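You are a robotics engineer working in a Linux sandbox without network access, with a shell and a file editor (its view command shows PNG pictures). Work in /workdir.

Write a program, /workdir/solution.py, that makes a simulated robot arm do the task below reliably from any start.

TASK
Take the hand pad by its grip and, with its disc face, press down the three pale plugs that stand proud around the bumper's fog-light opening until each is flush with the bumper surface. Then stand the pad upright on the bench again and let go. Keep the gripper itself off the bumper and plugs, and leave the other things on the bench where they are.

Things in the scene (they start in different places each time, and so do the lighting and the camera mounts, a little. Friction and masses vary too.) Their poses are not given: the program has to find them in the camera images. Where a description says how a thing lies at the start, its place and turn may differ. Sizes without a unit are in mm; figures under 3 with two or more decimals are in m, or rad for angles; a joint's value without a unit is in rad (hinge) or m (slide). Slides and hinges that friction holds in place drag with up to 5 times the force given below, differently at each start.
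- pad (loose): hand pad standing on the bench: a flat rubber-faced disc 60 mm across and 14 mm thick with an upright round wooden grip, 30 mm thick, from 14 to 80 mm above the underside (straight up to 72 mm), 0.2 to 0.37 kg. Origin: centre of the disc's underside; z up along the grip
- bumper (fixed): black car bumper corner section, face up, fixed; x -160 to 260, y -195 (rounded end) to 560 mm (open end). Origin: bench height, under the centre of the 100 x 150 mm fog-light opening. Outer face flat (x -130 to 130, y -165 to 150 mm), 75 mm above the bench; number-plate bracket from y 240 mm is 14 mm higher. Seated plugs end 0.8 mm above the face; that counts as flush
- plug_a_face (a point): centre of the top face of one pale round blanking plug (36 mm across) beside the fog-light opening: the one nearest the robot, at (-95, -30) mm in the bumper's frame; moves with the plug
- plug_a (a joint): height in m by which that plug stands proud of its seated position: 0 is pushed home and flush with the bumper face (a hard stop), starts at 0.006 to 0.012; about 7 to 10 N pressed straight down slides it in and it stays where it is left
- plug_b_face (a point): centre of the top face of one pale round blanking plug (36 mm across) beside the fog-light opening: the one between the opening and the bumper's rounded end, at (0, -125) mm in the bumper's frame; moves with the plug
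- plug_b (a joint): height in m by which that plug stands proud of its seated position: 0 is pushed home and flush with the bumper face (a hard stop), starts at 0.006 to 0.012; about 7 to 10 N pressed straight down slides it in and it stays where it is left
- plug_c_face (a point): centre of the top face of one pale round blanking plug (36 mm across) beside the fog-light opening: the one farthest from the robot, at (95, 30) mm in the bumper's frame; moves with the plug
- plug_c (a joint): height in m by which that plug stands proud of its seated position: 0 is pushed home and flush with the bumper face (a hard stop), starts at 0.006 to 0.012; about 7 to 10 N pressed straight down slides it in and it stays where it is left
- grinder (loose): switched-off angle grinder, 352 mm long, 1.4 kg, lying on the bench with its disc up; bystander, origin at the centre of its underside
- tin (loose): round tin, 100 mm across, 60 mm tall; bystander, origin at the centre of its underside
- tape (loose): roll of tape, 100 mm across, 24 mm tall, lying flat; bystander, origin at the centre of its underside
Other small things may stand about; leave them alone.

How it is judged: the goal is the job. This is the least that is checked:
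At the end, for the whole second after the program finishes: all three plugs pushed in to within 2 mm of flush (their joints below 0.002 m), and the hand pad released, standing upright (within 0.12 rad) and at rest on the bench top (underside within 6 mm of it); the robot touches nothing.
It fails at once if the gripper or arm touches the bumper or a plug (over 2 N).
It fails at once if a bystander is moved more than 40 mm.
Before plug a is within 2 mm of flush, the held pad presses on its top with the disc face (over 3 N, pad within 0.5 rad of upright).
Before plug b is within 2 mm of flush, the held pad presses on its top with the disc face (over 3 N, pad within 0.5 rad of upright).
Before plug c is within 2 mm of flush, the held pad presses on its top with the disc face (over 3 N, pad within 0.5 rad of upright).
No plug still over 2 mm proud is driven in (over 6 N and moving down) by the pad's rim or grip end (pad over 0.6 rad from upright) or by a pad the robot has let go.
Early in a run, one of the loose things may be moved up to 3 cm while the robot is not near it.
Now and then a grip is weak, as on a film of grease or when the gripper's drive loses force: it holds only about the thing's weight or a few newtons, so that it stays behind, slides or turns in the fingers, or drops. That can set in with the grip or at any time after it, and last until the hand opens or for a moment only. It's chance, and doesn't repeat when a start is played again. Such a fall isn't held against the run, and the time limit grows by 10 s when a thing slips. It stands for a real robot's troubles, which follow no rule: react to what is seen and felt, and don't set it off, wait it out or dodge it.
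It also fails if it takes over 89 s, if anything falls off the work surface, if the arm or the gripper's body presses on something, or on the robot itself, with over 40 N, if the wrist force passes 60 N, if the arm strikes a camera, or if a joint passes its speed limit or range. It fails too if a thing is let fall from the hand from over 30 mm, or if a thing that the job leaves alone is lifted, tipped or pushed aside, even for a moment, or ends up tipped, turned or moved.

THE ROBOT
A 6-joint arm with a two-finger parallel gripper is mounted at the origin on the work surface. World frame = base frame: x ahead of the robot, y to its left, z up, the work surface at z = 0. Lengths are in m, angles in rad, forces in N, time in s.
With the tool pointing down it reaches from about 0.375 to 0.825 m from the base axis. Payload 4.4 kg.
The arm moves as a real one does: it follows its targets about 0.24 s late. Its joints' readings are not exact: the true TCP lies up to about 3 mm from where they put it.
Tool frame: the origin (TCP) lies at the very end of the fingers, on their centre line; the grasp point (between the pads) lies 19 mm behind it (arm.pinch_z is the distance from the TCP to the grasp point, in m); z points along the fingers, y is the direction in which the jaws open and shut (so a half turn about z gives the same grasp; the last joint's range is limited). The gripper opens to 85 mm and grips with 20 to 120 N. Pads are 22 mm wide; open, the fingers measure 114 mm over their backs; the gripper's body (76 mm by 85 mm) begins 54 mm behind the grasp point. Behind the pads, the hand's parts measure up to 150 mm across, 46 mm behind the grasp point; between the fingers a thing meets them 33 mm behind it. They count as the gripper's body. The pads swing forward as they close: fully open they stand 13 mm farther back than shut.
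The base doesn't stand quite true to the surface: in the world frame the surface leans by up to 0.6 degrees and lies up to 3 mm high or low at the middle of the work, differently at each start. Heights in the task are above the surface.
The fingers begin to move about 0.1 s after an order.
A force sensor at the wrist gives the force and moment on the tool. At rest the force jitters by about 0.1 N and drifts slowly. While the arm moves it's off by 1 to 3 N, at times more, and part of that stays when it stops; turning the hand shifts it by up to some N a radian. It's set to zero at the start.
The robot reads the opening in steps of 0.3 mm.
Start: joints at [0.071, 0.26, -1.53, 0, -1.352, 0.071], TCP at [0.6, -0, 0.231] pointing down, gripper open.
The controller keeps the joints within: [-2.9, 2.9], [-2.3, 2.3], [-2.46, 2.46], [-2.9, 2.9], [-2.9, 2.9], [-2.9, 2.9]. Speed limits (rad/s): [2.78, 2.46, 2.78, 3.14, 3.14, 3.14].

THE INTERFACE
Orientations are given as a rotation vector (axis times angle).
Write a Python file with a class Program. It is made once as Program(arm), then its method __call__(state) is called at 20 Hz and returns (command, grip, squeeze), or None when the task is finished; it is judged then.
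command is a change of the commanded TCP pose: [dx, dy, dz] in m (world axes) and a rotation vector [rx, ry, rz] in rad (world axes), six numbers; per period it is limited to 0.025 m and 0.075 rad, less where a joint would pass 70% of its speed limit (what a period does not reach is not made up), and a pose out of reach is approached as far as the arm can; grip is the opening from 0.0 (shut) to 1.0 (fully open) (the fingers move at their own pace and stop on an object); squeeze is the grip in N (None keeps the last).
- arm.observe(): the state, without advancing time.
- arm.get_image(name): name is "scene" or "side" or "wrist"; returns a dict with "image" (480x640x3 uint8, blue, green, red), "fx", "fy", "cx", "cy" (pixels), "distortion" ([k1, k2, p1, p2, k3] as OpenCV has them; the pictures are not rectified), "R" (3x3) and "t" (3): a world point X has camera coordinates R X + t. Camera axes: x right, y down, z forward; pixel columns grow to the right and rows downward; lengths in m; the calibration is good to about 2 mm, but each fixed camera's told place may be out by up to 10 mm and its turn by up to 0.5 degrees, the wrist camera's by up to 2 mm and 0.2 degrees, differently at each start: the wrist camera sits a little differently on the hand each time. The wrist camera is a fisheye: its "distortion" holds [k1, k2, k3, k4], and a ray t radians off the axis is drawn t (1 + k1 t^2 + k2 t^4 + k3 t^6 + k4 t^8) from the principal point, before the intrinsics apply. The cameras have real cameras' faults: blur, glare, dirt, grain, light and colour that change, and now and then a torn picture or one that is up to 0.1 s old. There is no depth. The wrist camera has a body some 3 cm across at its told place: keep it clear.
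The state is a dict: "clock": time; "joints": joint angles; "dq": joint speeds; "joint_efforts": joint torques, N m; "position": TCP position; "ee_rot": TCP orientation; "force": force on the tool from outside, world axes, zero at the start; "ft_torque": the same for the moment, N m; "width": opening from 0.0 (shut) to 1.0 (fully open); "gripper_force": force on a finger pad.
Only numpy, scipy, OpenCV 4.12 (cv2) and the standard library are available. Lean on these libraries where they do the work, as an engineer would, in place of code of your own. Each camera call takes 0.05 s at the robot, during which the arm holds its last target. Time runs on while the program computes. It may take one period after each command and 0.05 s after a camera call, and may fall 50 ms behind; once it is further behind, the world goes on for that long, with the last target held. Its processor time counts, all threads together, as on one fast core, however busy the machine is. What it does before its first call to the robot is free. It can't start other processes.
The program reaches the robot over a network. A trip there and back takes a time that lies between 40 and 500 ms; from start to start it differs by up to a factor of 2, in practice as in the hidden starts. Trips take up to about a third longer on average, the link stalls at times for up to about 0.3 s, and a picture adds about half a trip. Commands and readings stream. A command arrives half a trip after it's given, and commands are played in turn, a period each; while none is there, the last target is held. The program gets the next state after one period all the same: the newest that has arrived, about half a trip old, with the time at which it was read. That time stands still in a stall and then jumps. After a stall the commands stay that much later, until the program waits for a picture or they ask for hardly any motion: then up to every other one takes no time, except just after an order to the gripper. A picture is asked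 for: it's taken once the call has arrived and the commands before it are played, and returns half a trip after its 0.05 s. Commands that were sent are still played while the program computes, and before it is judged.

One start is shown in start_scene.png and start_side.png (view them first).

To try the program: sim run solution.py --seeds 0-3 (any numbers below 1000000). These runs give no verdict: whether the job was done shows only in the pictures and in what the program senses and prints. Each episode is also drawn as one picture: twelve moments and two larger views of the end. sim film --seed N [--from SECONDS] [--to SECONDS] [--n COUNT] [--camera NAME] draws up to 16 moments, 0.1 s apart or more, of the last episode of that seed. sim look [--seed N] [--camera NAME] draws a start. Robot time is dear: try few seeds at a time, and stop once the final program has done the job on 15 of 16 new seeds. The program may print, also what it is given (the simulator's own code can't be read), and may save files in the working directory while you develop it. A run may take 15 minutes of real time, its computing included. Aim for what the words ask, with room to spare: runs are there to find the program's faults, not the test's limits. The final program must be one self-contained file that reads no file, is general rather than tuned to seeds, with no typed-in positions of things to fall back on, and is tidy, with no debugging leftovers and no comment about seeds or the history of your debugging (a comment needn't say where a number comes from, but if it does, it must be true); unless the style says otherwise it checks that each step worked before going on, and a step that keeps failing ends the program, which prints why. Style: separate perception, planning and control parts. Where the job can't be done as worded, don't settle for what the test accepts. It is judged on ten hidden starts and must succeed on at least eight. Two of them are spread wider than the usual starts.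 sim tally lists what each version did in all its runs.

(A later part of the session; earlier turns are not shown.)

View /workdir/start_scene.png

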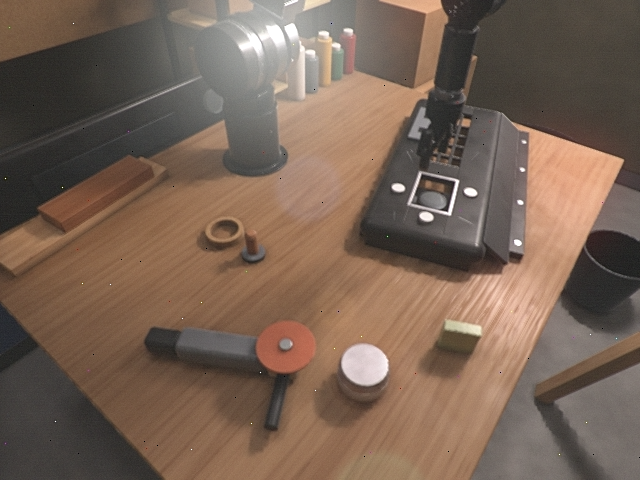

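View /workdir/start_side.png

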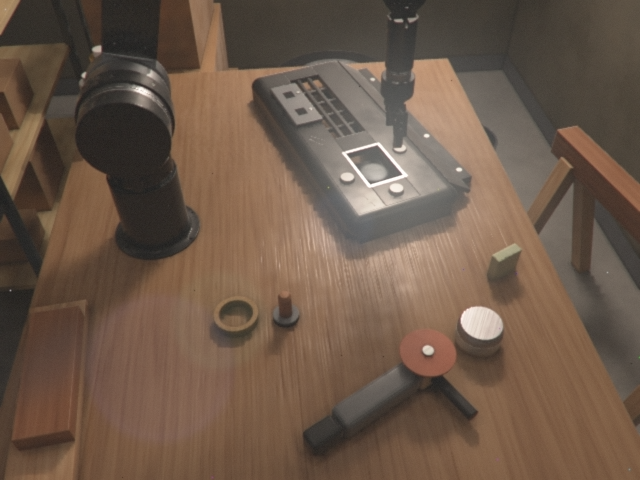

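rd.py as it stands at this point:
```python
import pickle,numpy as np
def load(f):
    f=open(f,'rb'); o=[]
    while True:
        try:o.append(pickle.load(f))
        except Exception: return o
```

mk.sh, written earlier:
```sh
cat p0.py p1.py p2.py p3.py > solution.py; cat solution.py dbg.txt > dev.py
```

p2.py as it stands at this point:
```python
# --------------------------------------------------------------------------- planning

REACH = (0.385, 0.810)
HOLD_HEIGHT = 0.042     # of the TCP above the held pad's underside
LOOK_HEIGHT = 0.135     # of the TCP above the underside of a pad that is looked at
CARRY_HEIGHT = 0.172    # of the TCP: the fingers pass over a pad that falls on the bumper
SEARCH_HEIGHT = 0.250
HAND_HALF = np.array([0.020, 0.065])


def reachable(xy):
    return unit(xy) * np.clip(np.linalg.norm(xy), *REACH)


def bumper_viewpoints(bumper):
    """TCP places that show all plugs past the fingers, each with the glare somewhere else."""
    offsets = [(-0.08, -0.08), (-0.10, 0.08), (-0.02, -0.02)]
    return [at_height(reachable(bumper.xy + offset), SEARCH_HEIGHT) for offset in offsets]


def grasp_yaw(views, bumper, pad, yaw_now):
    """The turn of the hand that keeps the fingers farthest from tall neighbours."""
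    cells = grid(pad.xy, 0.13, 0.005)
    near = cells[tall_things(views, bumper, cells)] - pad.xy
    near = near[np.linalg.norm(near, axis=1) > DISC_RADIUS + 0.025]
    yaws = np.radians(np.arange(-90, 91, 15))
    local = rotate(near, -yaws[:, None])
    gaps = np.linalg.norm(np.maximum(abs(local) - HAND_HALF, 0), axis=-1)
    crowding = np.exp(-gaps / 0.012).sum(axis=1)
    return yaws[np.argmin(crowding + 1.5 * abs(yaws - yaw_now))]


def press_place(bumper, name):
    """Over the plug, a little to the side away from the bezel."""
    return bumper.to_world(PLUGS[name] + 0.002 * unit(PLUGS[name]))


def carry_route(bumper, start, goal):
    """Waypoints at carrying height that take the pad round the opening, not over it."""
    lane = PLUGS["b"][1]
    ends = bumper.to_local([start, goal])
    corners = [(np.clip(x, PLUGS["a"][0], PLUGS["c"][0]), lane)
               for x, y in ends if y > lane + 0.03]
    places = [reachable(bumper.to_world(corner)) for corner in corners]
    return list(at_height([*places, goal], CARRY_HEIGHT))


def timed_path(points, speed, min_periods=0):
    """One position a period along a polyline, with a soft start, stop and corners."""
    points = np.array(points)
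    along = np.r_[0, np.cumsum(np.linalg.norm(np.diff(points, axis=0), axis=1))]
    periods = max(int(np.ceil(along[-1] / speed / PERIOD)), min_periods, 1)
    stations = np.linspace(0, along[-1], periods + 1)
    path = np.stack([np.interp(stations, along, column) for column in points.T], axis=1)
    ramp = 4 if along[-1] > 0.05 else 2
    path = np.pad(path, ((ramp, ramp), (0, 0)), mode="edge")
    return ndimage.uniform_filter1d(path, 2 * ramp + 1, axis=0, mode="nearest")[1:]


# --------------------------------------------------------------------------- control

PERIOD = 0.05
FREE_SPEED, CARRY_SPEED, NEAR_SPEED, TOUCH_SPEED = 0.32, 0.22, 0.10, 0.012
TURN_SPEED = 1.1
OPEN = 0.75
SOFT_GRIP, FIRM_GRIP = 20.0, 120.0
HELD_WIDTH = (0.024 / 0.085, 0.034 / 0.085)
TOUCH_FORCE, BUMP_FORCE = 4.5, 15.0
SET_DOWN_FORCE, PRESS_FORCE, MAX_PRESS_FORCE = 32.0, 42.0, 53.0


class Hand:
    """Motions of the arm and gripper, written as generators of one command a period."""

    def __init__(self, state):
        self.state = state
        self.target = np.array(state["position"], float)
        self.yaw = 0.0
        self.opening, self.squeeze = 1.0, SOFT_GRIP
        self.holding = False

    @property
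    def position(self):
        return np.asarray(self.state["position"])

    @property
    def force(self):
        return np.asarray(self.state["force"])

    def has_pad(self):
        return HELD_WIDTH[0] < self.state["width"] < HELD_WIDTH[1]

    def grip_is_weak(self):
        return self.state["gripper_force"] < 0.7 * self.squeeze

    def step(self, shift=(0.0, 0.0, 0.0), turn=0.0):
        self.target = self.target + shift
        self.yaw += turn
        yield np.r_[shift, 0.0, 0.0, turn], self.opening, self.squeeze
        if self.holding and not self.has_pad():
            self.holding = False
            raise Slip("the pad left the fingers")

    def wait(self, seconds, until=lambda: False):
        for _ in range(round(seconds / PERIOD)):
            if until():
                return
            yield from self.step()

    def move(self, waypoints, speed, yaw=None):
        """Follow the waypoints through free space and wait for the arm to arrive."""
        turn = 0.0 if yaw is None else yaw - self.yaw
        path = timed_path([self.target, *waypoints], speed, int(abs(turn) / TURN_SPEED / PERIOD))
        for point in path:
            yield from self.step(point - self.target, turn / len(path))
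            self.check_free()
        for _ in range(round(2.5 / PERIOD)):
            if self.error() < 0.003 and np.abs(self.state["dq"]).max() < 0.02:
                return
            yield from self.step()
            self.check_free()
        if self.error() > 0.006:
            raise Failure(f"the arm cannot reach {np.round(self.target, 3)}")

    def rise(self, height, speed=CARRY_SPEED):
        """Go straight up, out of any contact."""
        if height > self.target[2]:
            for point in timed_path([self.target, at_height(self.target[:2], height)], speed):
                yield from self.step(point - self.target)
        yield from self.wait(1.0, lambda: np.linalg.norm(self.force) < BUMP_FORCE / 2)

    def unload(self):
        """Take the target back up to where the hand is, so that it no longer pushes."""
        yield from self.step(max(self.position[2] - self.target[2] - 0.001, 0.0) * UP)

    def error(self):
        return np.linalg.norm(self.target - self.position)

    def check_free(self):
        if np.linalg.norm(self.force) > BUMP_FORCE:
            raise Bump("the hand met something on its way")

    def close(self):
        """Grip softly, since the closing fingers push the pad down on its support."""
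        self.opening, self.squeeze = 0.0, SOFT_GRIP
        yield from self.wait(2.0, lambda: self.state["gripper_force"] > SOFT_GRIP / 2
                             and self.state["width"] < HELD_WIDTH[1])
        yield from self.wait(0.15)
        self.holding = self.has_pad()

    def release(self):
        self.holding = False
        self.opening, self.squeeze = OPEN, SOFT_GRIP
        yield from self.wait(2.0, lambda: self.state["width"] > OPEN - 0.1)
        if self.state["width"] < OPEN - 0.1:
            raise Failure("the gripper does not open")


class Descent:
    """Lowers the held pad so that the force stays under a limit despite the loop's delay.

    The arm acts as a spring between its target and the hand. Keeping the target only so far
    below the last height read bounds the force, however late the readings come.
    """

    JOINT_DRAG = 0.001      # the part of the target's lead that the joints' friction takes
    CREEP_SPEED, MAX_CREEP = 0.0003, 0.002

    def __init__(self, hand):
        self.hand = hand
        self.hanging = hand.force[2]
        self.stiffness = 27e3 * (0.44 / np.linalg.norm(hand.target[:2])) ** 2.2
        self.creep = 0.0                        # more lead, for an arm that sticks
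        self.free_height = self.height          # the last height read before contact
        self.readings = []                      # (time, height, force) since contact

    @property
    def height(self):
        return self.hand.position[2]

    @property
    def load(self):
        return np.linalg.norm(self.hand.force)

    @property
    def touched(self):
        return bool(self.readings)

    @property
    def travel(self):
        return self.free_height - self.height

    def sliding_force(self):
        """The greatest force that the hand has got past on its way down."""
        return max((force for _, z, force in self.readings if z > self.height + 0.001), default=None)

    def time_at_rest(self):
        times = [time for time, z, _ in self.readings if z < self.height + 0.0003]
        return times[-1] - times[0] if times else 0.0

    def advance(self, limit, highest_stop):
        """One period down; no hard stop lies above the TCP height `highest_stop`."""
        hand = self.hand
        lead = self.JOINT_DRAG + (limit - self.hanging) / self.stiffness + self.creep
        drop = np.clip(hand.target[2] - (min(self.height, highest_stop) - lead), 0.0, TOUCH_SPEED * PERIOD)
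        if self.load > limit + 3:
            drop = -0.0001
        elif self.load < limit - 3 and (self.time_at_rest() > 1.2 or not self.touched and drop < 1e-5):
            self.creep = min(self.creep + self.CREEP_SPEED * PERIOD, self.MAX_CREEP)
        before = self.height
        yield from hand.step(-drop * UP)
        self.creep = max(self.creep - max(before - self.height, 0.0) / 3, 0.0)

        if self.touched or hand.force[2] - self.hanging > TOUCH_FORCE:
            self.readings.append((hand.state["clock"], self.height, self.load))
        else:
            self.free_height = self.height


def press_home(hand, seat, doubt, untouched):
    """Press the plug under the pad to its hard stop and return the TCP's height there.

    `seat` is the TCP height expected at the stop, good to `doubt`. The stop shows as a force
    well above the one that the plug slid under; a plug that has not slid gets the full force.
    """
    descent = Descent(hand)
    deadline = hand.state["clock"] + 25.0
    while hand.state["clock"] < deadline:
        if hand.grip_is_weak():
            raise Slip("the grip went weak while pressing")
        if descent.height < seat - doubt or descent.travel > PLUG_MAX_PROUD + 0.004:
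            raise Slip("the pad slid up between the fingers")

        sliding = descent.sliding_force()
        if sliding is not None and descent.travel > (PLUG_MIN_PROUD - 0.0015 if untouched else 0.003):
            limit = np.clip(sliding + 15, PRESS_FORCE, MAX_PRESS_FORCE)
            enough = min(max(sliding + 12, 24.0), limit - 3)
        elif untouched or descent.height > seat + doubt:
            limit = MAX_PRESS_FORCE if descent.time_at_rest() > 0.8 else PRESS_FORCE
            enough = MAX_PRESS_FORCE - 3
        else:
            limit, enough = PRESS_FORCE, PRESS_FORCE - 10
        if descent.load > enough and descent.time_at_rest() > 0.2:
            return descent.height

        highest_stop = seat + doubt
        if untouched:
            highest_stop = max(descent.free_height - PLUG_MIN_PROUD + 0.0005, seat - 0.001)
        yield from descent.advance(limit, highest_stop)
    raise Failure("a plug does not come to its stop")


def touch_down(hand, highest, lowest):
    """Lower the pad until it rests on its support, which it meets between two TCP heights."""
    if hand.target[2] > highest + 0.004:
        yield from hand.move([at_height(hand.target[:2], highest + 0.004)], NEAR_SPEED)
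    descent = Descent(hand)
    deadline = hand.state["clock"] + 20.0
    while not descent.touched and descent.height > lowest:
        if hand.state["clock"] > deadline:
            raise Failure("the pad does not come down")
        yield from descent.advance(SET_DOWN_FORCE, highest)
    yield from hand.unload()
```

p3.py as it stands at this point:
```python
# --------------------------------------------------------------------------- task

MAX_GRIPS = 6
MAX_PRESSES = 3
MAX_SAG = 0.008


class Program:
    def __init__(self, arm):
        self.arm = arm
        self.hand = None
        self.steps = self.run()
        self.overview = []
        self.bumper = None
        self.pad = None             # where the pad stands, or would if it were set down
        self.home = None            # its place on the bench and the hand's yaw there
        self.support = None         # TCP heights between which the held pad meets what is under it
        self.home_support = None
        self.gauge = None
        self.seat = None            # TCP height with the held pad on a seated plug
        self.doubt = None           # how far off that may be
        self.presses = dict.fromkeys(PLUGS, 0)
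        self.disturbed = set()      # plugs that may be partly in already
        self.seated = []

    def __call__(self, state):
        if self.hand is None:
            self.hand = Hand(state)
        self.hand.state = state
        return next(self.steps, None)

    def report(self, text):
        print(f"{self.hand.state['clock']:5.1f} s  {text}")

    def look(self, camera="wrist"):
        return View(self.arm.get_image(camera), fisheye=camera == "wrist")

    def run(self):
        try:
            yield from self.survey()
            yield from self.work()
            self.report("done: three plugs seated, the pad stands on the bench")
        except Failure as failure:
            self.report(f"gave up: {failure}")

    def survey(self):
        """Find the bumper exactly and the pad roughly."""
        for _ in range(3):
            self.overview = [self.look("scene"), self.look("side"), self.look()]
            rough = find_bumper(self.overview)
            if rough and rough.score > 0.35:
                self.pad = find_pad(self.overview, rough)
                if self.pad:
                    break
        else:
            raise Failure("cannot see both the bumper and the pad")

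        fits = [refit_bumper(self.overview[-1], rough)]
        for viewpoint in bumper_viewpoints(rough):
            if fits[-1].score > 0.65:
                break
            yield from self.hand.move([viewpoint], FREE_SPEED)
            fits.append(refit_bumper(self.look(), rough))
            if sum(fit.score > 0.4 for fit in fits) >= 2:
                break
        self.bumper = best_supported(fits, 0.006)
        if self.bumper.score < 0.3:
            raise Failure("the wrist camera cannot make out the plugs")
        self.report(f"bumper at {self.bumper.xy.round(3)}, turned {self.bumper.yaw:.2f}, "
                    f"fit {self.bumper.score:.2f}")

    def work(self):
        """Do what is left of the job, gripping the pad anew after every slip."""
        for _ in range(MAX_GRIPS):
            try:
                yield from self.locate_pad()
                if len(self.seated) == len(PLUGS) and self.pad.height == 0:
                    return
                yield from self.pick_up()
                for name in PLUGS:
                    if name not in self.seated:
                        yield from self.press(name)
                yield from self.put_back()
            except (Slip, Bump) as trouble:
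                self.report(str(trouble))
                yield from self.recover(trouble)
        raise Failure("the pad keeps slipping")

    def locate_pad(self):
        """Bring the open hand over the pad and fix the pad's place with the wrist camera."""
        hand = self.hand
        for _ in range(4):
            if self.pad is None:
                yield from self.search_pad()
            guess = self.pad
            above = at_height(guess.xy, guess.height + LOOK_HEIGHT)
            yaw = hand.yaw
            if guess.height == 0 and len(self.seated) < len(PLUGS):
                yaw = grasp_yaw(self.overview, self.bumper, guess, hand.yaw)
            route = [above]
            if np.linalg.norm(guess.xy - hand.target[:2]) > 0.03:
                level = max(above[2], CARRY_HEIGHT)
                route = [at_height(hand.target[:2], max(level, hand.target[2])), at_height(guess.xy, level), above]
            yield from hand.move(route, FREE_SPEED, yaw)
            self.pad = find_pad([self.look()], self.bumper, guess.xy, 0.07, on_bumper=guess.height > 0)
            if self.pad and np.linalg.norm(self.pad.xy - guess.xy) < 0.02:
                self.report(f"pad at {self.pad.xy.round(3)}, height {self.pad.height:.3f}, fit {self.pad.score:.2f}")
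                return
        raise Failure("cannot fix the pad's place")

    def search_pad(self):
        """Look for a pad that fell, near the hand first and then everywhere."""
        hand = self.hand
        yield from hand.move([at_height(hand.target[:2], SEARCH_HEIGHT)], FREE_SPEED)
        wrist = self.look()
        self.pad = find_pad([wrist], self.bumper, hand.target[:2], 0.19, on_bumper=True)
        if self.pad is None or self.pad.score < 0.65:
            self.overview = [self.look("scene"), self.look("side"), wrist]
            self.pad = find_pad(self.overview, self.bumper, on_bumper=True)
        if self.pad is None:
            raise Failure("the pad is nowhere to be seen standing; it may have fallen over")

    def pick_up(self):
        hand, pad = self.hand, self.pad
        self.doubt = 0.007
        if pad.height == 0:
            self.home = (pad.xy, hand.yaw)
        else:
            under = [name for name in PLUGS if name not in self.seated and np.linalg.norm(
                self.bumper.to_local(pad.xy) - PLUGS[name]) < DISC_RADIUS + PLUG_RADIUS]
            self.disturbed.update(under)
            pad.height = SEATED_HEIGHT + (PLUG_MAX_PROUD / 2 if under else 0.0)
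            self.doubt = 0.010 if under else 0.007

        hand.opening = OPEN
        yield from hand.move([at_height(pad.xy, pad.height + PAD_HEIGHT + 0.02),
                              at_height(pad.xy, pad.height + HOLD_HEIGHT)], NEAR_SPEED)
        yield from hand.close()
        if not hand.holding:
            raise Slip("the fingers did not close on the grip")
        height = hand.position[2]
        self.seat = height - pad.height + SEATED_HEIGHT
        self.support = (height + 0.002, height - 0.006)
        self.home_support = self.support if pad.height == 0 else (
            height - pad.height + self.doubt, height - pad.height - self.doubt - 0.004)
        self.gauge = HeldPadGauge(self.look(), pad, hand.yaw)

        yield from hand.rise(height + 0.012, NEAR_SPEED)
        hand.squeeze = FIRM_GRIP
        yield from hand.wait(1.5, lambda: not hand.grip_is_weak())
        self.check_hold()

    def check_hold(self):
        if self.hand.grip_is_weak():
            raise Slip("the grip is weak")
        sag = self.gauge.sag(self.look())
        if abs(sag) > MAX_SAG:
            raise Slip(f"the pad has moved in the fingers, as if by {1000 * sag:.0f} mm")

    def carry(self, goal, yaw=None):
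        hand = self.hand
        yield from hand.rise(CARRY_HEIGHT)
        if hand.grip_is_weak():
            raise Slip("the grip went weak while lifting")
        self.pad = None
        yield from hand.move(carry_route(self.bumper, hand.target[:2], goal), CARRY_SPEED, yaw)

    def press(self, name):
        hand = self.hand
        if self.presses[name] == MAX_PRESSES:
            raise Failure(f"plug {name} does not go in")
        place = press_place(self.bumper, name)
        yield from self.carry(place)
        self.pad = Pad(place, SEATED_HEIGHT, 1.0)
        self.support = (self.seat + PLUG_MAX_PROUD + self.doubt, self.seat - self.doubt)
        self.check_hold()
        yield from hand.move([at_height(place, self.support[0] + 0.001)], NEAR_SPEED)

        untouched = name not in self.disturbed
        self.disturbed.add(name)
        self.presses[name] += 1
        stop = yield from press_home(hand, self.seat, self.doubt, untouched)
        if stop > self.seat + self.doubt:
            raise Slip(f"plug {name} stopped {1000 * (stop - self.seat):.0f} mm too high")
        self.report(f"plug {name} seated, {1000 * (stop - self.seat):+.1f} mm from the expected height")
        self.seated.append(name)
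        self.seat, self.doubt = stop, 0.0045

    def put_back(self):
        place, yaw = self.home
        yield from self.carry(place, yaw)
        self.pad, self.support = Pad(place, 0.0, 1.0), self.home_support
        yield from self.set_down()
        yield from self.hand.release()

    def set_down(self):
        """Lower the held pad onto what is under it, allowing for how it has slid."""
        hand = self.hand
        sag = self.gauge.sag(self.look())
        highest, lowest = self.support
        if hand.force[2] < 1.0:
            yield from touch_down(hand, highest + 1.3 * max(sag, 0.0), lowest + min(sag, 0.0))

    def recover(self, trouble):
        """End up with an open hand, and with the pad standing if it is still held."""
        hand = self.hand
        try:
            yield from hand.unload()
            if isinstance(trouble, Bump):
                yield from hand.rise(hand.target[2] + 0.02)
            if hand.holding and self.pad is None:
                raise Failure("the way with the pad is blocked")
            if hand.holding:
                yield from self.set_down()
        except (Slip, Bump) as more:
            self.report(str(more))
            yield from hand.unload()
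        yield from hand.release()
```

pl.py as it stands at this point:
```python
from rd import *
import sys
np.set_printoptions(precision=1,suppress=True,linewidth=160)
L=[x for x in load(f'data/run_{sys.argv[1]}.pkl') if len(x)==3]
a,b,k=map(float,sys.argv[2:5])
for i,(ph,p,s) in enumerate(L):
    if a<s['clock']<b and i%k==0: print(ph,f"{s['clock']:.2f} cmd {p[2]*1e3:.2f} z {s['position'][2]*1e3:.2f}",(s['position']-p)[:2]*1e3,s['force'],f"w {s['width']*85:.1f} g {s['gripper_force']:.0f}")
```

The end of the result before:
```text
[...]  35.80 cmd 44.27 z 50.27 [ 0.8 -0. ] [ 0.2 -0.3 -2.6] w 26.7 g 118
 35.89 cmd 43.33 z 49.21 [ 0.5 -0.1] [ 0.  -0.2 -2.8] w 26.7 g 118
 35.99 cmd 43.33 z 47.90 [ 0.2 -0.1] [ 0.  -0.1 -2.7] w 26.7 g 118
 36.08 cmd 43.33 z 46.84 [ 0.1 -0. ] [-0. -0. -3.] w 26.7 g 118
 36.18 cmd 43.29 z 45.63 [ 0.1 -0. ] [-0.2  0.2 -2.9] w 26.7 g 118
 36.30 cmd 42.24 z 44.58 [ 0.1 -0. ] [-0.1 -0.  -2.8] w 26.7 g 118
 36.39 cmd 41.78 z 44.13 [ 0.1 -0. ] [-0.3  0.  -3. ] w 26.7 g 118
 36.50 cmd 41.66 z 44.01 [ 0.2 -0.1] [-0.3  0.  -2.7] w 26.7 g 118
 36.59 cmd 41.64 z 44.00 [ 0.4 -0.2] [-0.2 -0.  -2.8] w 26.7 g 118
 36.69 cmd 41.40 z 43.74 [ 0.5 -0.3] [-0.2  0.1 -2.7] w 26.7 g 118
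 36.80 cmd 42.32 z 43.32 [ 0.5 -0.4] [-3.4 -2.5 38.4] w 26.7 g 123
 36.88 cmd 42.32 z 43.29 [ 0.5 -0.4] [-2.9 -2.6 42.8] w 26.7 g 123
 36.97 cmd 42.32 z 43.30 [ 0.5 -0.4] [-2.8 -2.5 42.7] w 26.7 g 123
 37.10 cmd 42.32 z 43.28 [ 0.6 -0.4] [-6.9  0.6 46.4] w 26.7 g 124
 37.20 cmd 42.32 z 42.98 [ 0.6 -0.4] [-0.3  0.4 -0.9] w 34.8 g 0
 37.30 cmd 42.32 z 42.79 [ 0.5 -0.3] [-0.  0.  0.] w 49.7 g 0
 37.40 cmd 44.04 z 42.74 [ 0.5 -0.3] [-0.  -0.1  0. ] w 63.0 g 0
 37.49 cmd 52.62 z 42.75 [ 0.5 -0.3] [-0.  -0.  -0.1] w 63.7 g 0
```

```bash
cd /workdir; python3 - <<'E'
s=open('p2.py').read()
s=s.replace("27e3 * (0.44 / np.linalg.norm(hand.target[:2])) ** 2.2","30e3 * (0.44 / np.linalg.norm(hand.target[:2])) ** 1.7")
s=s.replace("32.0, 42.0, 53.0","25.0, 36.0, 52.0").replace("max(sliding + 12, 24.0)","max(sliding + 10, 21.0)").replace("PRESS_FORCE - 10","PRESS_FORCE - 6")
s=s.replace("LOOK_HEIGHT = 0.135     # of the TCP above the underside of a pad that is looked at\n","LOOK_HEIGHT = 0.135     # of the TCP above the underside of a pad that is looked for\nAIM_HEIGHT = 0.105      # the same for the last look before gripping\n")
s=s.replace('''        self.opening, self.squeeze = 0.0, SOFT_GRIP
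''','''        self.opening, self.squeeze = 0.0, SOFT_GRIP
        yield from self.step((self.position[2] - self.target[2]) * UP)
''')
open('p2.py','w').write(s)
s=open('p3.py').read()
s=s.replace('''                    return
                yield from self.pick_up()''','''                    return
                yield from self.aim()
                yield from self.pick_up()''')
s=s.replace('''            if self.pad and np.linalg.norm(self.pad.xy - guess.xy) < 0.02:
                self.report(f"pad at {self.pad.xy.round(3)}, height {self.pad.height:.3f}, fit {self.pad.score:.2f}")
                return
        raise Failure("cannot fix the pad's place")
''','''            if self.pad:
                self.report(f"pad at {self.pad.xy.round(3)}, height {self.pad.height:.3f}, "
                            f"fit {self.pad.score:.2f}")
                return
        raise Failure("the wrist camera cannot make out the pad")

    def aim(self):
        """Centre the hand just over the pad, until two pictures in a row agree on its place."""
        self.hand.opening = OPEN
        for _ in range(4):
            last = self.pad
            yield from self.hand.move([at_height(last.xy, last.height + AIM_HEIGHT)], NEAR_SPEED)
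            self.pad = find_pad([self.look()], self.bumper, last.xy, 0.05, on_bumper=last.height > 0)
            if self.pad is None:
                yield from self.locate_pad()
            elif np.linalg.norm(self.pad.xy - last.xy) < 0.004:
                return
        raise Failure("cannot fix the pad's place")
''')
s=s.replace("and fix the pad's place with the wrist camera","and find it with the wrist camera")
s=s.replace('''        hand.opening = OPEN
        yield from hand.move([at_height(pad.xy, pad.height + PAD_HEIGHT + 0.02),
                              at_height(pad.xy, pad.height + HOLD_HEIGHT)], NEAR_SPEED)''','''        yield from hand.move([at_height(pad.xy, pad.height + PAD_HEIGHT + 0.01),
                              at_height(pad.xy, pad.height + HOLD_HEIGHT)], NEAR_SPEED)''')
open('p3.py','w').write(s)
E
sh mk.sh; sim run dev.py --seeds 0,6,7,8 | grep -v drawn
```

```text
seed 0: ran (47.67 s, 0.49 s of it while the program computed)
  peaks (forces smoothed over 0.04 s; joint_speed as a share of its limit): {'wrist_N': 40.22, 'joint_speed': 0.39}
  printed:
    15201011
      0.0 s  bumper at [0.572 0.026], turned -0.23, fit 0.87
      4.1 s  pad at [ 0.567 -0.271], height 0.000, fit 0.69 yaw 1.05
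    (sag 0.7)(sag 1.3) 20.2 s  plug a seated, +2.1 mm from the expected height [travel 6.7 slide 10.1 load 25 creep 0.0 w -3.2 r 0.47]
    (sag 2.0) 27.8 s  plug b seated, -0.8 mm from the expected height [travel 7.5 slide 9.0 load 28 creep 0.0 w -3.3 r 0.55]
    (sag 1.3) 35.9 s  plug c seated, +0.6 mm from the expected height [travel 11.0 slide 9.4 load 26 creep 0.0 w -2.9 r 0.67]
    (sag 1.3) 45.8 s  pad at [ 0.57  -0.288], height 0.000, fit 0.68 yaw 1.05
     45.8 s  done: three plugs seated, the pad stands on the bench
seed 6: ran (48.5 s, 0.46 s of it while the program computed)
  peaks (forces smoothed over 0.04 s; joint_speed as a share of its limit): {'wrist_N': 37.51, 'joint_speed': 0.2}
  printed:
    15200808
      0.0 s  bumper at [0.548 0.171], turned 0.03, fit 0.72
      4.0 s  pad at [ 0.53  -0.303], height 0.000, fit 0.75 yaw 0.00
    (sag 0.7)(sag 1.3) 21.6 s  plug a seated, +2.0 mm from the expected height [travel 10.3 slide 10.3 load 22 creep 0.0 w -2.7 r 0.47]
    (sag 2.6) 28.7 s  plug b seated, -1.0 mm from the expected height [travel 7.1 slide 6.7 load 23 creep 0.0 w -2.7 r 0.55]
    (sag 0.0) 35.9 s  plug c seated, -0.5 mm from the expected height [travel 7.7 slide 6.8 load 22 creep 0.0 w -2.9 r 0.68]
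    (sag 1.3) 46.6 s  pad at [ 0.553 -0.306], height 0.000, fit 0.74 yaw 0.00
     46.6 s  done: three plugs seated, the pad stands on the bench
seed 7: ran (43.24 s, 0.47 s of it while the program computed)
  peaks (forces smoothed over 0.04 s; joint_speed as a share of its limit): {'wrist_N': 34.72, 'joint_speed': 0.2}
  printed:
    15200731
      0.0 s  bumper at [0.512 0.134], turned -0.28, fit 0.72
      3.4 s  pad at [ 0.486 -0.303], height 0.000, fit 0.90 yaw 0.00
    (sag 0.7)(sag 1.3) 18.9 s  plug a seated, +3.6 mm from the expected height [travel 7.6 slide 9.9 load 22 creep 0.2 w -2.2 r 0.43]
    (sag -0.7) 25.7 s  plug b seated, -0.8 mm from the expected height [travel 7.4 slide 10.8 load 32 creep 0.0 w -1.9 r 0.48]
    (sag 1.3) 32.5 s  plug c seated, +1.5 mm from the expected height [travel 9.8 slide 10.9 load 24 creep 0.0 w -2.3 r 0.63]
    (sag -0.7) 41.5 s  pad at [ 0.486 -0.302], height 0.000, fit 0.89 yaw 0.00
     41.5 s  done: three plugs seated, the pad stands on the bench
seed 8: ran (77.38 s, 0.43 s of it while the program computed)
  peaks (forces smoothed over 0.04 s; joint_speed as a share of its limit): {'wrist_N': 44.64, 'joint_speed': 0.26}
  printed:
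    15200851
      3.6 s  bumper at [0.491 0.153], turned -0.26, fit 0.97
      6.8 s  pad at [ 0.52  -0.309], height 0.000, fit 0.89 yaw 0.00
    (sag 4.7)(sag 4.7) 28.8 s  plug a seated, +4.5 mm from the expected height [travel 13.2 slide 9.9 load 21 creep 0.4 w -2.7 r 0.42]
    (sag 2.0) 43.5 s  the pad slid up between the fingers
    (sag -5.3) 46.2 s  pad at [0.457 0.031], height 0.078, fit 0.88 yaw 0.00
    (sag 0.7)(sag 0.7) 57.9 s  plug b seated, +6.4 mm from the expected height [travel 0.5 slide 0.0 load 32 creep 0.0 w -2.6 r 0.46]
    (sag 1.3) 65.3 s  plug c seated, -0.7 mm from the expected height [travel 8.5 slide 8.2 load 22 creep 0.0 w -2.6 r 0.61]
    (sag 0.0) 75.5 s  pad at [ 0.52  -0.308], height 0.000, fit 0.91 yaw 0.00
     75.5 s  done: three plugs seated, the pad stands on the bench
4 run
```

```bash
cd /workdir; python3 pl.py 15200851 8 13.5 4; echo; python3 pl.py 15200851 17 30 6; echo; python3 pl.py 15200851 32 44.5 6;echo; python3 pl.py 15200851 53 59 6
```

```bash
cd /workdir; cat > t5.py <<'E'
from rd import *
import sys,cv2
L=[x for x in load(f'data/run_{sys.argv[1]}.pkl') if len(x)==4 and x[1]=='wrist']
out=[]
for _,n,im,st in L[1:19]:
    c=cv2.resize(im['image'][170:345,230:400],(320,330),interpolation=cv2.INTER_CUBIC); cv2.putText(c,f"{st['clock']:.1f}",(5,20),0,.7,(0,255,0),2); out.append(c)
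out+=[out[0]*0]*(-len(out)%6)
cv2.imwrite('m.png',np.vstack([np.hstack(out[i:i+6]) for i in range(0,len(out),6)]))
E
python3 t5.py 15200851
```

View /workdir/m.png

```text
 8.07 cmd 105.00 z 111.07 [-5.2 -1.4] [ 0.1  0.3 -0.4] w 63.7 g 0
 8.28 cmd 105.00 z 104.26 [-1.6  0.3] [ 0.2  0.5 -0.3] w 63.7 g 0
 8.92 cmd 99.62 z 104.73 [-0.1  0.2] [0.1 0.5 0.1] w 63.7 g 0
 9.12 cmd 85.62 z 104.73 [-0.3  0.2] [0.1 0.2 0. ] w 63.7 g 0
 9.32 cmd 66.23 z 104.72 [ 0.9 -0.4] [0.1 0.4 0.3] w 63.7 g 0
 9.53 cmd 50.08 z 102.86 [ 5.6 -2.7] [-0.7  1.   0.3] w 63.7 g 0
 9.72 cmd 42.54 z 83.78 [ 3.9 -1.8] [-0.4  0.3  0.6] w 63.7 g 0
 9.91 cmd 42.00 z 61.91 [-0.3  0.3] [-0.1  0.2 -0.1] w 63.7 g 0
 10.12 cmd 42.00 z 48.94 [0.  0.2] [-0.2  0.6 -0.2] w 63.7 g 0
 10.32 cmd 42.00 z 44.32 [ 0.4 -0. ] [ 0.5  0.2 -0.2] w 63.7 g 0
 10.53 cmd 44.19 z 43.67 [ 0.8 -0.2] [0.1 0.1 0. ] w 63.7 g 0
 10.69 cmd 44.19 z 43.18 [ 0.6 -0.1] [0.1 0.4 0.3] w 63.7 g 0
 10.89 cmd 44.19 z 43.02 [ 0.5 -0.1] [ 0.3  0.1 -0.1] w 43.2 g 0
 11.02 cmd 44.19 z 43.09 [ 0.6 -0.1] [ 1.   3.2 13.3] w 29.2 g 20
 11.82 cmd 50.73 z 43.00 [-0.4  0.4] [ 0.6 -0.  -0. ] w 29.2 g 20
 11.97 cmd 55.09 z 43.36 [-0.5  0.4] [ 0.2  0.2 -2.3] w 29.2 g 20
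 12.18 cmd 55.09 z 45.32 [-0.5  0.4] [ 0.1  0.3 -2.6] w 29.2 g 20
 12.85 cmd 58.63 z 55.94 [0.3 0. ] [ 0.2  0.1 -2.5] w 26.4 g 118
 13.08 cmd 79.89 z 56.09 [ 0.4 -0.1] [ 0.   0.4 -2.8] w 26.4 g 118
 13.28 cmd 118.86 z 56.11 [-0.4  0.4] [ 0.3  0.8 -2.8] w 26.4 g 118
 13.47 cmd 154.29 z 61.95 [-1.5  0.9] [-0.3  0.3 -3.2] w 26.4 g 118

 17.07 cmd 171.05 z 172.15 [-0.7 -2. ] [ 0.3  0.5 -2.3] w 26.4 g 118
 17.82 cmd 148.35 z 172.35 [ 0.2 -0.1] [-0.1  0.4 -2.8] w 26.4 g 118
 18.11 cmd 138.89 z 172.03 [1.7 0.7] [-0.   0.1 -2.1] w 26.4 g 118
 18.42 cmd 138.89 z 153.09 [2.6 1.2] [-0.  -0.1 -2.2] w 26.4 g 118
 18.72 cmd 138.89 z 139.85 [-0.  -0.1] [ 0.1  0.2 -2.8] w 26.4 g 118
press 19.02 cmd 135.29 z 139.50 [0.5 0.1] [-0.1  0.  -2.5] w 26.4 g 118
press 19.32 cmd 131.69 z 138.48 [0.4 0.1] [ 0.1  0.3 -2.5] w 26.4 g 118
press 19.60 cmd 128.97 z 136.64 [0.9 0.3] [ 0.   0.9 -2.4] w 26.4 g 118
press 19.91 cmd 128.97 z 132.62 [1.  0.3] [ 0.3 -0.7  9.9] w 26.4 g 120
press 20.20 cmd 128.48 z 130.65 [1.  0.3] [ 0.5 -0.6  9.3] w 26.4 g 120
press 20.52 cmd 128.18 z 130.36 [1.  0.3] [ 0.4 -1.2  9.1] w 26.4 g 120
press 20.82 cmd 127.92 z 130.09 [1.  0.3] [ 0.  -1.6  9.2] w 26.4 g 120
press 21.11 cmd 127.76 z 129.93 [1.  0.4] [-0.2 -1.5  9.4] w 26.4 g 120
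press 21.42 cmd 127.06 z 129.23 [1.  0.3] [ 0.6 -0.7  9. ] w 26.4 g 120
press 21.73 cmd 126.84 z 129.02 [1.  0.3] [ 0.  -1.3  9. ] w 26.4 g 120
press 22.01 cmd 126.65 z 128.82 [1.  0.4] [-0.  -1.9  9.2] w 26.4 g 120
press 22.32 cmd 125.99 z 128.16 [1.  0.4] [ 0.2 -0.9  9.3] w 26.4 g 120
press 22.62 cmd 125.82 z 127.99 [1.  0.4] [ 0.1 -1.4  9.3] w 26.4 g 120
press 22.90 cmd 125.57 z 127.75 [1.  0.4] [-0.1 -1.9  9.5] w 26.4 g 120
press 23.22 cmd 124.93 z 127.11 [1.  0.3] [ 0.5 -0.6  9.5] w 26.4 g 120
press 23.50 cmd 124.73 z 126.91 [1.  0.4] [ 0.4 -0.9  9.4] w 26.4 g 120
press 23.82 cmd 124.14 z 126.31 [1.  0.3] [ 0.5 -0.8  9.3] w 26.4 g 120
press 24.12 cmd 123.82 z 126.00 [1.  0.3] [ 0.4 -1.1  9.5] w 26.4 g 120
press 24.41 cmd 123.34 z 125.52 [1.  0.3] [ 0.3 -0.9  9.2] w 26.4 g 120
press 24.72 cmd 122.95 z 125.13 [1.  0.3] [ 0.5 -1.   9.3] w 26.4 g 120
press 25.02 cmd 122.52 z 124.69 [1.  0.3] [ 0.8 -0.7  9.4] w 26.4 g 120
press 25.31 cmd 122.12 z 124.30 [1.  0.3] [ 0.7 -0.8  9.5] w 26.4 g 120
press 25.60 cmd 121.79 z 123.97 [1.1 0.4] [-0.  -1.1 13.1] w 26.4 g 120
press 25.91 cmd 121.63 z 123.81 [1.2 0.5] [-1.  -1.  17.4] w 26.4 g 121
press 26.06 cmd 121.53 z 123.71 [1.3 0.5] [-1.2 -1.5 18.5] w 26.4 g 122
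press 26.52 cmd 121.49 z 123.66 [1.4 0.5] [-1.2 -2.3 13.1] w 26.4 g 121
press 26.80 cmd 121.47 z 123.65 [1.4 0.5] [-1.7 -2.7 10.7] w 26.4 g 121
press 27.12 cmd 121.42 z 123.65 [1.4 0.6] [-1.7 -2.6 10.7] w 26.4 g 121
press 27.41 cmd 121.34 z 123.65 [1.4 0.6] [-1.7 -2.6 10.7] w 26.4 g 121
press 27.72 cmd 121.26 z 123.65 [1.4 0.6] [-1.7 -2.6 10.8] w 26.4 g 121
press 28.01 cmd 121.09 z 123.53 [1.3 0.5] [-0.1  0.1 17.2] w 26.4 g 122
press 28.27 cmd 120.93 z 123.42 [1.4 0.5] [-0.9 -1.5 19.9] w 26.4 g 123
press 28.57 cmd 120.83 z 123.41 [1.4 0.5] [-1.  -1.6 19.9] w 26.4 g 123
 28.90 cmd 132.19 z 123.05 [1.5 0.6] [-1.1 -2.9 18.4] w 26.4 g 124
 29.23 cmd 165.17 z 122.73 [1.4 0.5] [ 0.2 -1.7 15.5] w 26.4 g 126
 29.52 cmd 172.00 z 131.21 [-5.2  4. ] [-0.5  0.  -4.3] w 26.4 g 123
 29.82 cmd 172.00 z 168.97 [ 7.  54.2] [ 0.4 -0.3 -1.8] w 26.4 g 123

 32.05 cmd 146.24 z 172.39 [0.2 0. ] [ 0.2  0.  -2.7] w 26.4 g 123
 32.35 cmd 140.91 z 168.61 [5.8 0.9] [ 0.9  0.4 -1.3] w 26.4 g 123
 32.63 cmd 140.91 z 145.50 [-0.3 -0.1] [-0.4  0.6 -3.3] w 26.4 g 123
press 32.90 cmd 139.71 z 142.09 [0.6 0.1] [ 0.1 -0.3 -2.6] w 26.4 g 123
press 33.20 cmd 136.11 z 141.22 [ 0.1 -0. ] [ 0.2  0.4 -2.4] w 26.4 g 123
press 33.53 cmd 132.61 z 140.49 [0.8 0.1] [-0.   0.1 -2.5] w 26.4 g 123
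press 33.84 cmd 129.52 z 136.29 [0.3 0. ] [ 0.4  0.1 -2.7] w 26.4 g 123
press 34.15 cmd 125.92 z 132.74 [0.3 0. ] [-0.  -0.2 -2.3] w 26.4 g 123
press 34.44 cmd 122.32 z 129.57 [ 0.4 -0.4] [-0.9 -0.   6.9] w 26.4 g 125
press 34.73 cmd 122.14 z 127.01 [ 0.9 -0.3] [-1.8 -0.1  9.7] w 26.4 g 125
press 35.00 cmd 121.60 z 123.99 [ 0.8 -0.3] [-0.8 -0.1  9.5] w 26.4 g 125
press 35.33 cmd 121.00 z 123.39 [ 0.9 -0.3] [-1.2 -0.3  9.4] w 26.4 g 125
press 35.64 cmd 120.56 z 122.95 [ 0.9 -0.3] [-1.7 -0.8  9.6] w 26.4 g 125
press 35.94 cmd 120.00 z 122.38 [ 1.  -0.3] [-1.4 -1.  14.7] w 26.4 g 126
press 36.25 cmd 119.98 z 122.36 [ 1.3 -0.2] [-2.8 -0.9 12.4] w 26.4 g 126
press 36.50 cmd 119.48 z 121.86 [ 1.5 -0.2] [-1.5 -2.1 16.1] w 26.4 g 128
press 36.86 cmd 119.43 z 121.82 [ 1.5 -0.2] [-1.2 -0.1 14.5] w 26.4 g 129
press 37.14 cmd 119.40 z 121.79 [ 1.8 -0.2] [-2.5 -1.1 16.5] w 26.4 g 129
press 37.43 cmd 119.16 z 121.55 [ 1.5 -0.2] [ 1.  -0.2 18.4] w 26.4 g 130
press 37.74 cmd 118.92 z 121.30 [ 1.6 -0.2] [-0.3 -0.9 14.8] w 26.4 g 131
press 38.04 cmd 118.66 z 121.04 [ 1.5 -0.2] [-0.  -1.  17.6] w 26.4 g 132
press 38.33 cmd 118.61 z 121.00 [ 1.7 -0.2] [-2.1 -1.6  9.2] w 26.4 g 132
press 38.66 cmd 118.35 z 120.74 [ 1.6 -0.2] [-1.1 -0.  15.9] w 26.4 g 133
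press 38.96 cmd 118.33 z 120.73 [ 1.6 -0.2] [-1.1  0.1 12.6] w 26.4 g 133
press 39.24 cmd 117.88 z 120.27 [ 1.4 -0.2] [ 0.7 -1.  13.6] w 26.4 g 135
press 39.54 cmd 117.81 z 120.20 [ 1.7 -0.2] [-1.6 -1.8 11.2] w 26.4 g 135
press 39.80 cmd 117.57 z 119.95 [ 1.6 -0.2] [-0.6 -1.9 16.7] w 26.4 g 136
press 40.13 cmd 117.54 z 119.93 [ 1.7 -0.2] [-1. -2. 18.] w 26.4 g 136
press 40.45 cmd 117.28 z 119.67 [ 1.7 -0.2] [-0.2 -1.5 17.8] w 26.4 g 138
press 40.73 cmd 117.04 z 119.43 [ 1.5 -0.2] [ 0.6 -1.2 16. ] w 26.4 g 139
press 41.04 cmd 117.01 z 119.40 [ 1.8 -0.1] [-2.1 -0.5 12.9] w 26.4 g 139
press 41.35 cmd 117.01 z 119.40 [ 1.8 -0.1] [-2.1 -0.3 12.9] w 26.4 g 139
press 41.65 cmd 117.01 z 119.39 [ 1.8 -0.2] [-2.3 -0.5 12.7] w 26.4 g 139
press 41.93 cmd 116.94 z 119.40 [ 1.8 -0.2] [-2.2 -0.4 12.9] w 26.4 g 139
press 42.24 cmd 116.86 z 119.40 [ 1.8 -0.1] [-2.2 -0.3 12.9] w 26.4 g 139
press 42.51 cmd 116.77 z 119.40 [ 1.8 -0.1] [-2.2 -0.4 12.8] w 26.4 g 139
press 42.83 cmd 116.54 z 119.18 [ 1.9 -0.2] [-2.3 -2.3 16.8] w 26.4 g 140
press 43.16 cmd 116.35 z 118.94 [ 1.9 -0.2] [-0.4 -2.4 17. ] w 26.4 g 141
press 43.45 cmd 116.35 z 118.93 [ 1.9 -0.2] [-0.4 -2.4 17. ] w 26.4 g 141
 44.24 cmd 117.73 z 118.39 [ 1.8 -0.2] [ 0.7 -2.  17.1] w 26.4 g 144

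 53.16 cmd 172.00 z 173.41 [1.3 1. ] [ 0.4  0.1 -2.9] w 26.4 g 118
 53.92 cmd 154.67 z 172.80 [0.7 0.1] [-0.1 -0.  -2.7] w 26.4 g 118
 54.19 cmd 141.67 z 172.50 [0.6 0.1] [ 0.1  0.1 -2.5] w 26.4 g 118
 54.51 cmd 141.67 z 154.81 [1.9 0.3] [ 0.1  0.7 -3.2] w 26.4 g 118
 54.81 cmd 141.67 z 142.55 [-0.2  0. ] [-0.   0.3 -2.7] w 26.4 g 118
press 55.11 cmd 138.07 z 142.40 [0.7 0.1] [ 0.3  0.  -2.4] w 26.4 g 118
press 55.41 cmd 134.47 z 141.29 [0.3 0.1] [-0.1  0.5 -2.4] w 26.4 g 118
press 55.73 cmd 130.87 z 138.99 [0.8 0.1] [ 0.2  0.4 -2.4] w 26.4 g 118
press 56.02 cmd 127.27 z 134.08 [ 0.3 -0.4] [ 0.2  0.4 -2.2] w 26.4 g 118
press 56.31 cmd 126.29 z 131.01 [ 0.5 -0.3] [-0.1  0.1 -2.3] w 26.4 g 118
press 56.60 cmd 125.19 z 127.57 [ 0.2 -0.3] [ 0.1  0.4 -2.6] w 26.4 g 118
press 56.92 cmd 124.58 z 126.98 [ 0.4 -0.3] [ 0.3  0.  -2.5] w 26.4 g 118
press 57.21 cmd 124.26 z 126.64 [ 1.  -0.2] [ 0.5  0.1 -2.4] w 26.4 g 118
press 57.50 cmd 122.75 z 125.13 [ 0.1 -0.4] [-0.7 -1.6 18.5] w 26.4 g 121
press 57.82 cmd 122.74 z 125.13 [ 0.5 -0.3] [-4.8 -2.9 21.7] w 26.4 g 121
 58.11 cmd 152.30 z 124.91 [ 0.8 -0.3] [-7.6 -2.9 43.4] w 26.4 g 123
 58.42 cmd 172.00 z 124.92 [ 0.8 -0.3] [-7.3 -3.  42. ] w 26.4 g 123
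 58.72 cmd 172.00 z 152.33 [-20.5   3.5] [-0.  -0.2 -2.4] w 26.4 g 118
```

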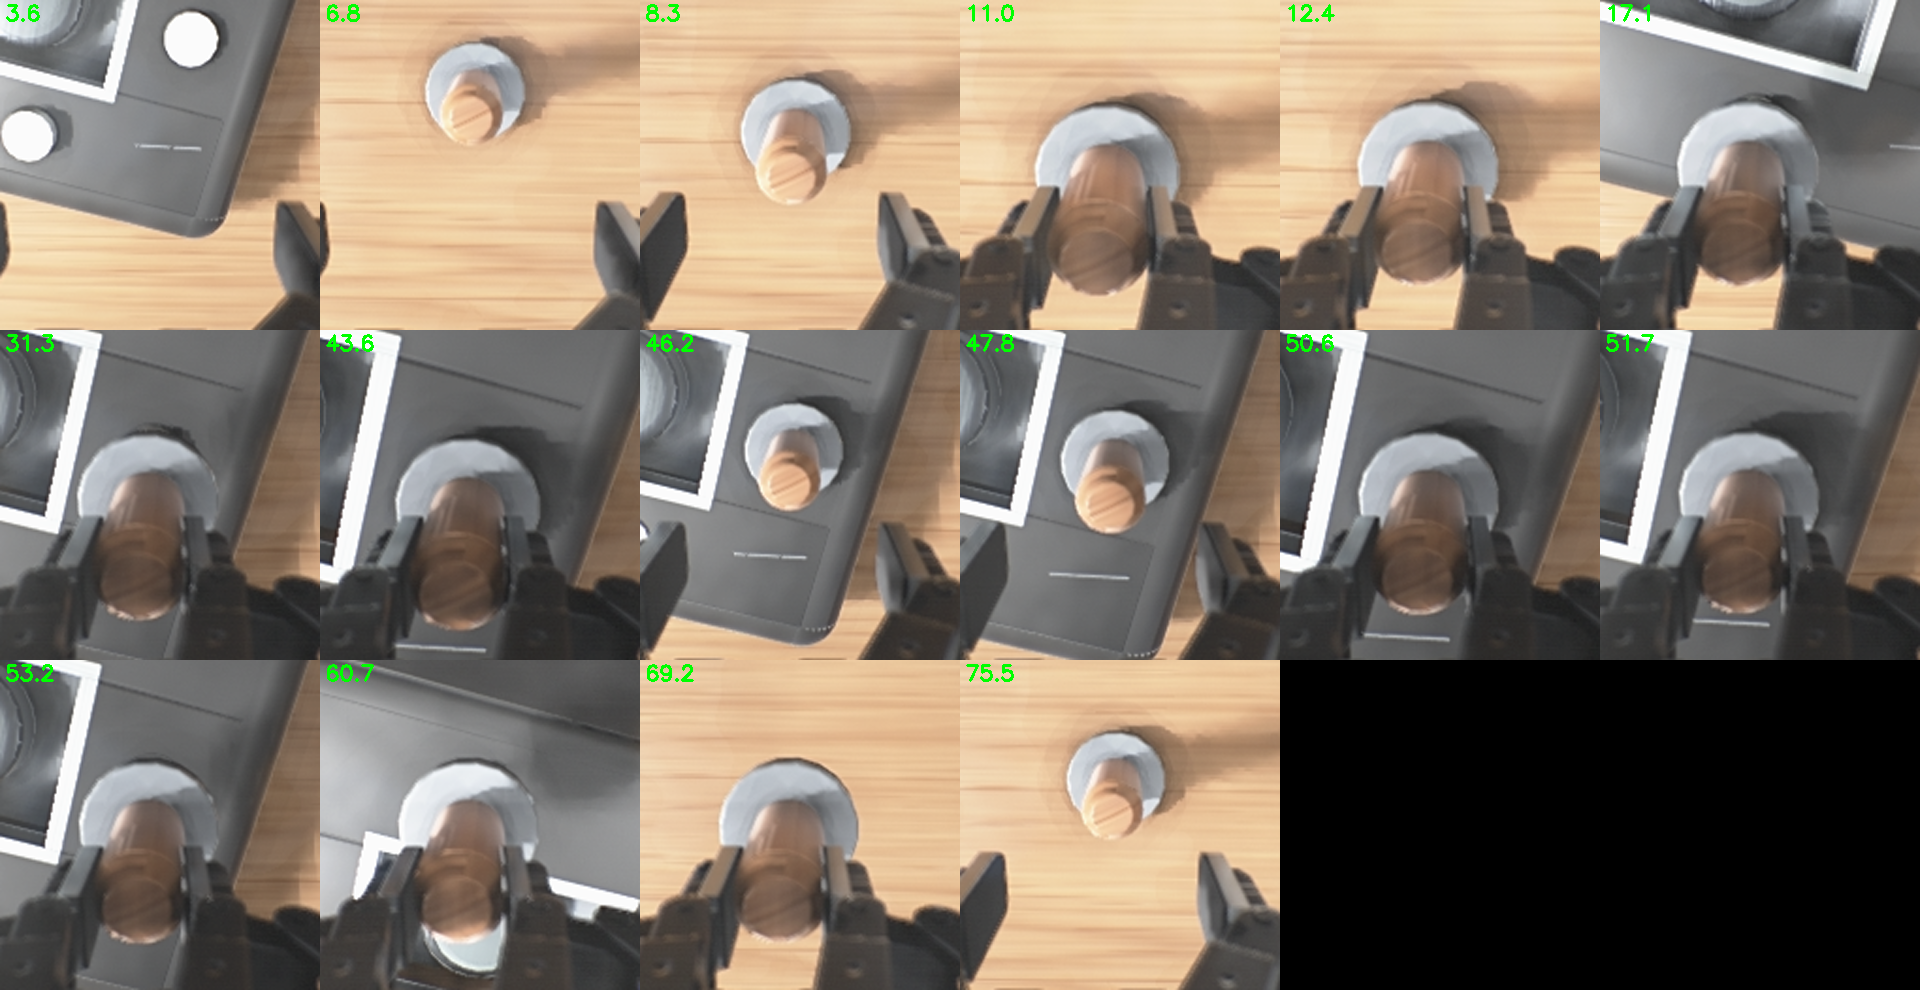

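```bash
cd /workdir; python3 - <<'E'
s=open('p3.py').read()
s=s.replace("MAX_SAG = 0.008\n","MAX_SAG_AT_LIFT, MAX_SAG = 0.003, 0.006\n")
s=s.replace('''not hand.grip_is_weak())
        self.check_hold()''','''not hand.grip_is_weak())
        self.check_hold(MAX_SAG_AT_LIFT)''').replace("        self.check_hold()\n","        self.check_hold(MAX_SAG)\n").replace("def check_hold(self)","def check_hold(self, max_sag)").replace("abs(sag) > MAX_SAG","abs(sag) > max_sag")
open('p3.py','w').write(s)
E
sh mk.sh; cat dev.py - > inj.py <<'E'
_Q=Program
class Program(_Q):
    once=True
    def press(s,name):
        if name=='b' and s.once:
            s.once=False
            yield from s.carry(s.bumper.to_world(np.array([-0.06,-0.125])))
            s.pad=Pad(s.hand.target[:2],0.075,1); s.support=(s.seat+0.003,s.seat-0.005)
            yield from s.set_down(); yield from s.hand.release(); yield from s.hand.rise(CARRY_HEIGHT)
            yield from s.hand.move([at_height(s.bumper.to_world(np.array([0.06,-0.125])),CARRY_HEIGHT)],CARRY_SPEED)
            s.pad=None; raise Slip('injected loss')
        yield from super().press(name)
E
sim run inj.py --seeds 11,12 | grep -v drawn; sim run dev.py --seeds 20-23 | grep -v drawn
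```

```text
seed 11: ran (67.04 s, 0.42 s of it while the program computed)
  peaks (forces smoothed over 0.04 s; joint_speed as a share of its limit): {'wrist_N': 38.03, 'joint_speed': 0.26}
  printed:
    15352873
      0.0 s  bumper at [0.552 0.082], turned 0.09, fit 0.93
      3.7 s  pad at [ 0.508 -0.214], height 0.000, fit 0.90 yaw -1.05
    (sag 0.7)(sag 0.0) 22.1 s  plug a seated, -0.6 mm from the expected height [travel 12.1 slide 10.2 load 24 creep 0.0 w -2.6 r 0.46]
    (sag 0.0) 30.8 s  injected loss
     34.3 s  pad at [ 0.503 -0.049], height 0.078, fit 0.89 yaw -1.05
    (sag 0.0)(sag 0.0) 46.9 s  plug b seated, +1.3 mm from the expected height [travel 7.6 slide 10.2 load 29 creep 0.0 w -2.6 r 0.57]
    (sag 0.0) 54.5 s  plug c seated, -0.3 mm from the expected height [travel 9.9 slide 10.3 load 22 creep 0.0 w -2.6 r 0.66]
    (sag 0.0) 65.2 s  pad at [ 0.499 -0.187], height 0.000, fit 0.90 yaw -1.05
     65.2 s  done: three plugs seated, the pad stands on the bench
seed 12: ran (82.06 s, 0.62 s of it while the program computed)
  peaks (forces smoothed over 0.04 s; joint_speed as a share of its limit): {'wrist_N': 34.51, 'joint_speed': 0.24}
  printed:
    15352952
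      0.0 s  bumper at [0.519 0.105], turned -0.02, fit 0.83
      3.8 s  pad at [ 0.383 -0.272], height 0.000, fit 0.90 yaw 0.00
    (sag 0.0)(sag 1.3) 18.3 s  plug a seated, -1.1 mm from the expected height [travel 10.6 slide 9.6 load 22 creep 0.0 w -3.0 r 0.43]
    (sag 0.7) 26.9 s  injected loss
     30.3 s  pad at [ 0.457 -0.018], height 0.078, fit 0.94 yaw 0.00
     36.3 s  the grip is weak
    (sag 4.6) 41.9 s  pad at [ 0.458 -0.017], height 0.078, fit 0.94 yaw 0.00
     48.0 s  the grip is weak
    (sag 8.6) 50.6 s  pad at [ 0.457 -0.015], height 0.078, fit 0.94 yaw 0.00
    (sag 0.0)(sag 0.7) 62.3 s  plug b seated, +1.5 mm from the expected height [travel 12.0 slide 9.9 load 21 creep 0.0 w -3.5 r 0.52]
    (sag 0.7) 69.6 s  plug c seated, -0.3 mm from the expected height [travel 12.1 slide 8.4 load 23 creep 0.0 w -3.8 r 0.63]
    (sag -0.7) 80.4 s  pad at [ 0.381 -0.271], height 0.000, fit 0.90 yaw 0.00
     80.4 s  done: three plugs seated, the pad stands on the bench
2 run
seed 20: ran (49.58 s, 0.91 s of it while the program computed)
  peaks (forces smoothed over 0.04 s; joint_speed as a share of its limit): {'wrist_N': 35.06, 'joint_speed': 0.22}
  printed:
    15476275
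      0.0 s  bumper at [0.6   0.145], turned 0.21, fit 0.90
      4.5 s  pad at [ 0.42  -0.285], height 0.000, fit 0.87 yaw 0.00
    (sag 0.7)(sag 0.7) 20.7 s  plug a seated, -1.6 mm from the expected height [travel 9.6 slide 10.9 load 24 creep 0.0 w -2.2 r 0.52]
    (sag 0.7) 28.4 s  plug b seated, +1.0 mm from the expected height [travel 10.6 slide 7.0 load 25 creep 0.0 w -2.1 r 0.63]
    (sag 1.3) 37.0 s  plug c seated, -0.8 mm from the expected height [travel 10.0 slide 10.6 load 21 creep 0.0 w -2.3 r 0.72]
    (sag 0.0) 47.6 s  pad at [ 0.42  -0.284], height 0.000, fit 0.88 yaw 0.00
     47.6 s  done: three plugs seated, the pad stands on the bench
seed 21: ran (48.34 s, 0.44 s of it while the program computed)
  peaks (forces smoothed over 0.04 s; joint_speed as a share of its limit): {'wrist_N': 35.4, 'joint_speed': 0.28}
  printed:
    15476254
      2.9 s  bumper at [0.512 0.174], turned -0.10, fit 0.86
      6.1 s  pad at [ 0.499 -0.399], height 0.000, fit 0.85 yaw 0.00
    (sag 0.7)(sag 0.0) 21.1 s  plug a seated, -1.2 mm from the expected height [travel 9.1 slide 10.7 load 21 creep 0.0 w -2.4 r 0.44]
    (sag 0.7) 29.6 s  plug b seated, -0.4 mm from the expected height [travel 10.3 slide 10.6 load 24 creep 0.0 w -2.0 r 0.50]
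    (sag 0.0) 36.9 s  plug c seated, -1.8 mm from the expected height [travel 8.9 slide 10.8 load 24 creep 0.0 w -2.0 r 0.64]
    (sag 0.0) 46.6 s  pad at [ 0.499 -0.397], height 0.000, fit 0.89 yaw 0.00
     46.6 s  done: three plugs seated, the pad stands on the bench
seed 22: ran (43.72 s, 0.82 s of it while the program computed)
  peaks (forces smoothed over 0.04 s; joint_speed as a share of its limit): {'wrist_N': 39.23, 'joint_speed': 0.19}
  printed:
    15476331
      0.0 s  bumper at [0.526 0.099], turned 0.34, fit 0.87
      3.9 s  pad at [ 0.482 -0.227], height 0.000, fit 0.81 yaw -0.79
    (sag 0.7)(sag 0.7) 18.3 s  plug a seated, -0.2 mm from the expected height [travel 9.1 slide 6.8 load 22 creep 0.0 w -2.8 r 0.45]
    (sag 0.7) 25.1 s  plug b seated, -0.5 mm from the expected height [travel 7.3 slide 10.4 load 21 creep 0.0 w -2.4 r 0.57]
    (sag 0.7) 32.0 s  plug c seated, -0.8 mm from the expected height [travel 6.8 slide 10.1 load 23 creep 0.0 w -3.0 r 0.63]
    (sag 0.7) 41.9 s  pad at [ 0.482 -0.227], height 0.000, fit 0.82 yaw -0.79
     41.9 s  done: three plugs seated, the pad stands on the bench
seed 23: ran (47.17 s, 0.88 s of it while the program computed)
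  peaks (forces smoothed over 0.04 s; joint_speed as a share of its limit): {'wrist_N': 41.28, 'joint_speed': 0.22}
  printed:
    15476414
      3.4 s  bumper at [0.563 0.192], turned -0.17, fit 0.87
      6.3 s  pad at [ 0.541 -0.267], height 0.000, fit 0.88 yaw 0.00
    (sag 0.7)(sag 0.7) 20.9 s  plug a seated, -2.3 mm from the expected height [travel 6.7 slide 9.5 load 28 creep 0.0 w -3.1 r 0.50]
    (sag 0.7) 27.9 s  plug b seated, +0.7 mm from the expected height [travel 10.6 slide 5.1 load 31 creep 0.0 w -3.1 r 0.55]
    (sag 0.0) 35.1 s  plug c seated, -0.4 mm from the expected height [travel 9.9 slide 9.4 load 24 creep 0.0 w -3.2 r 0.69]
    (sag 0.7) 45.3 s  pad at [ 0.541 -0.266], height 0.000, fit 0.88 yaw 0.00
     45.3 s  done: three plugs seated, the pad stands on the bench
4 run
```

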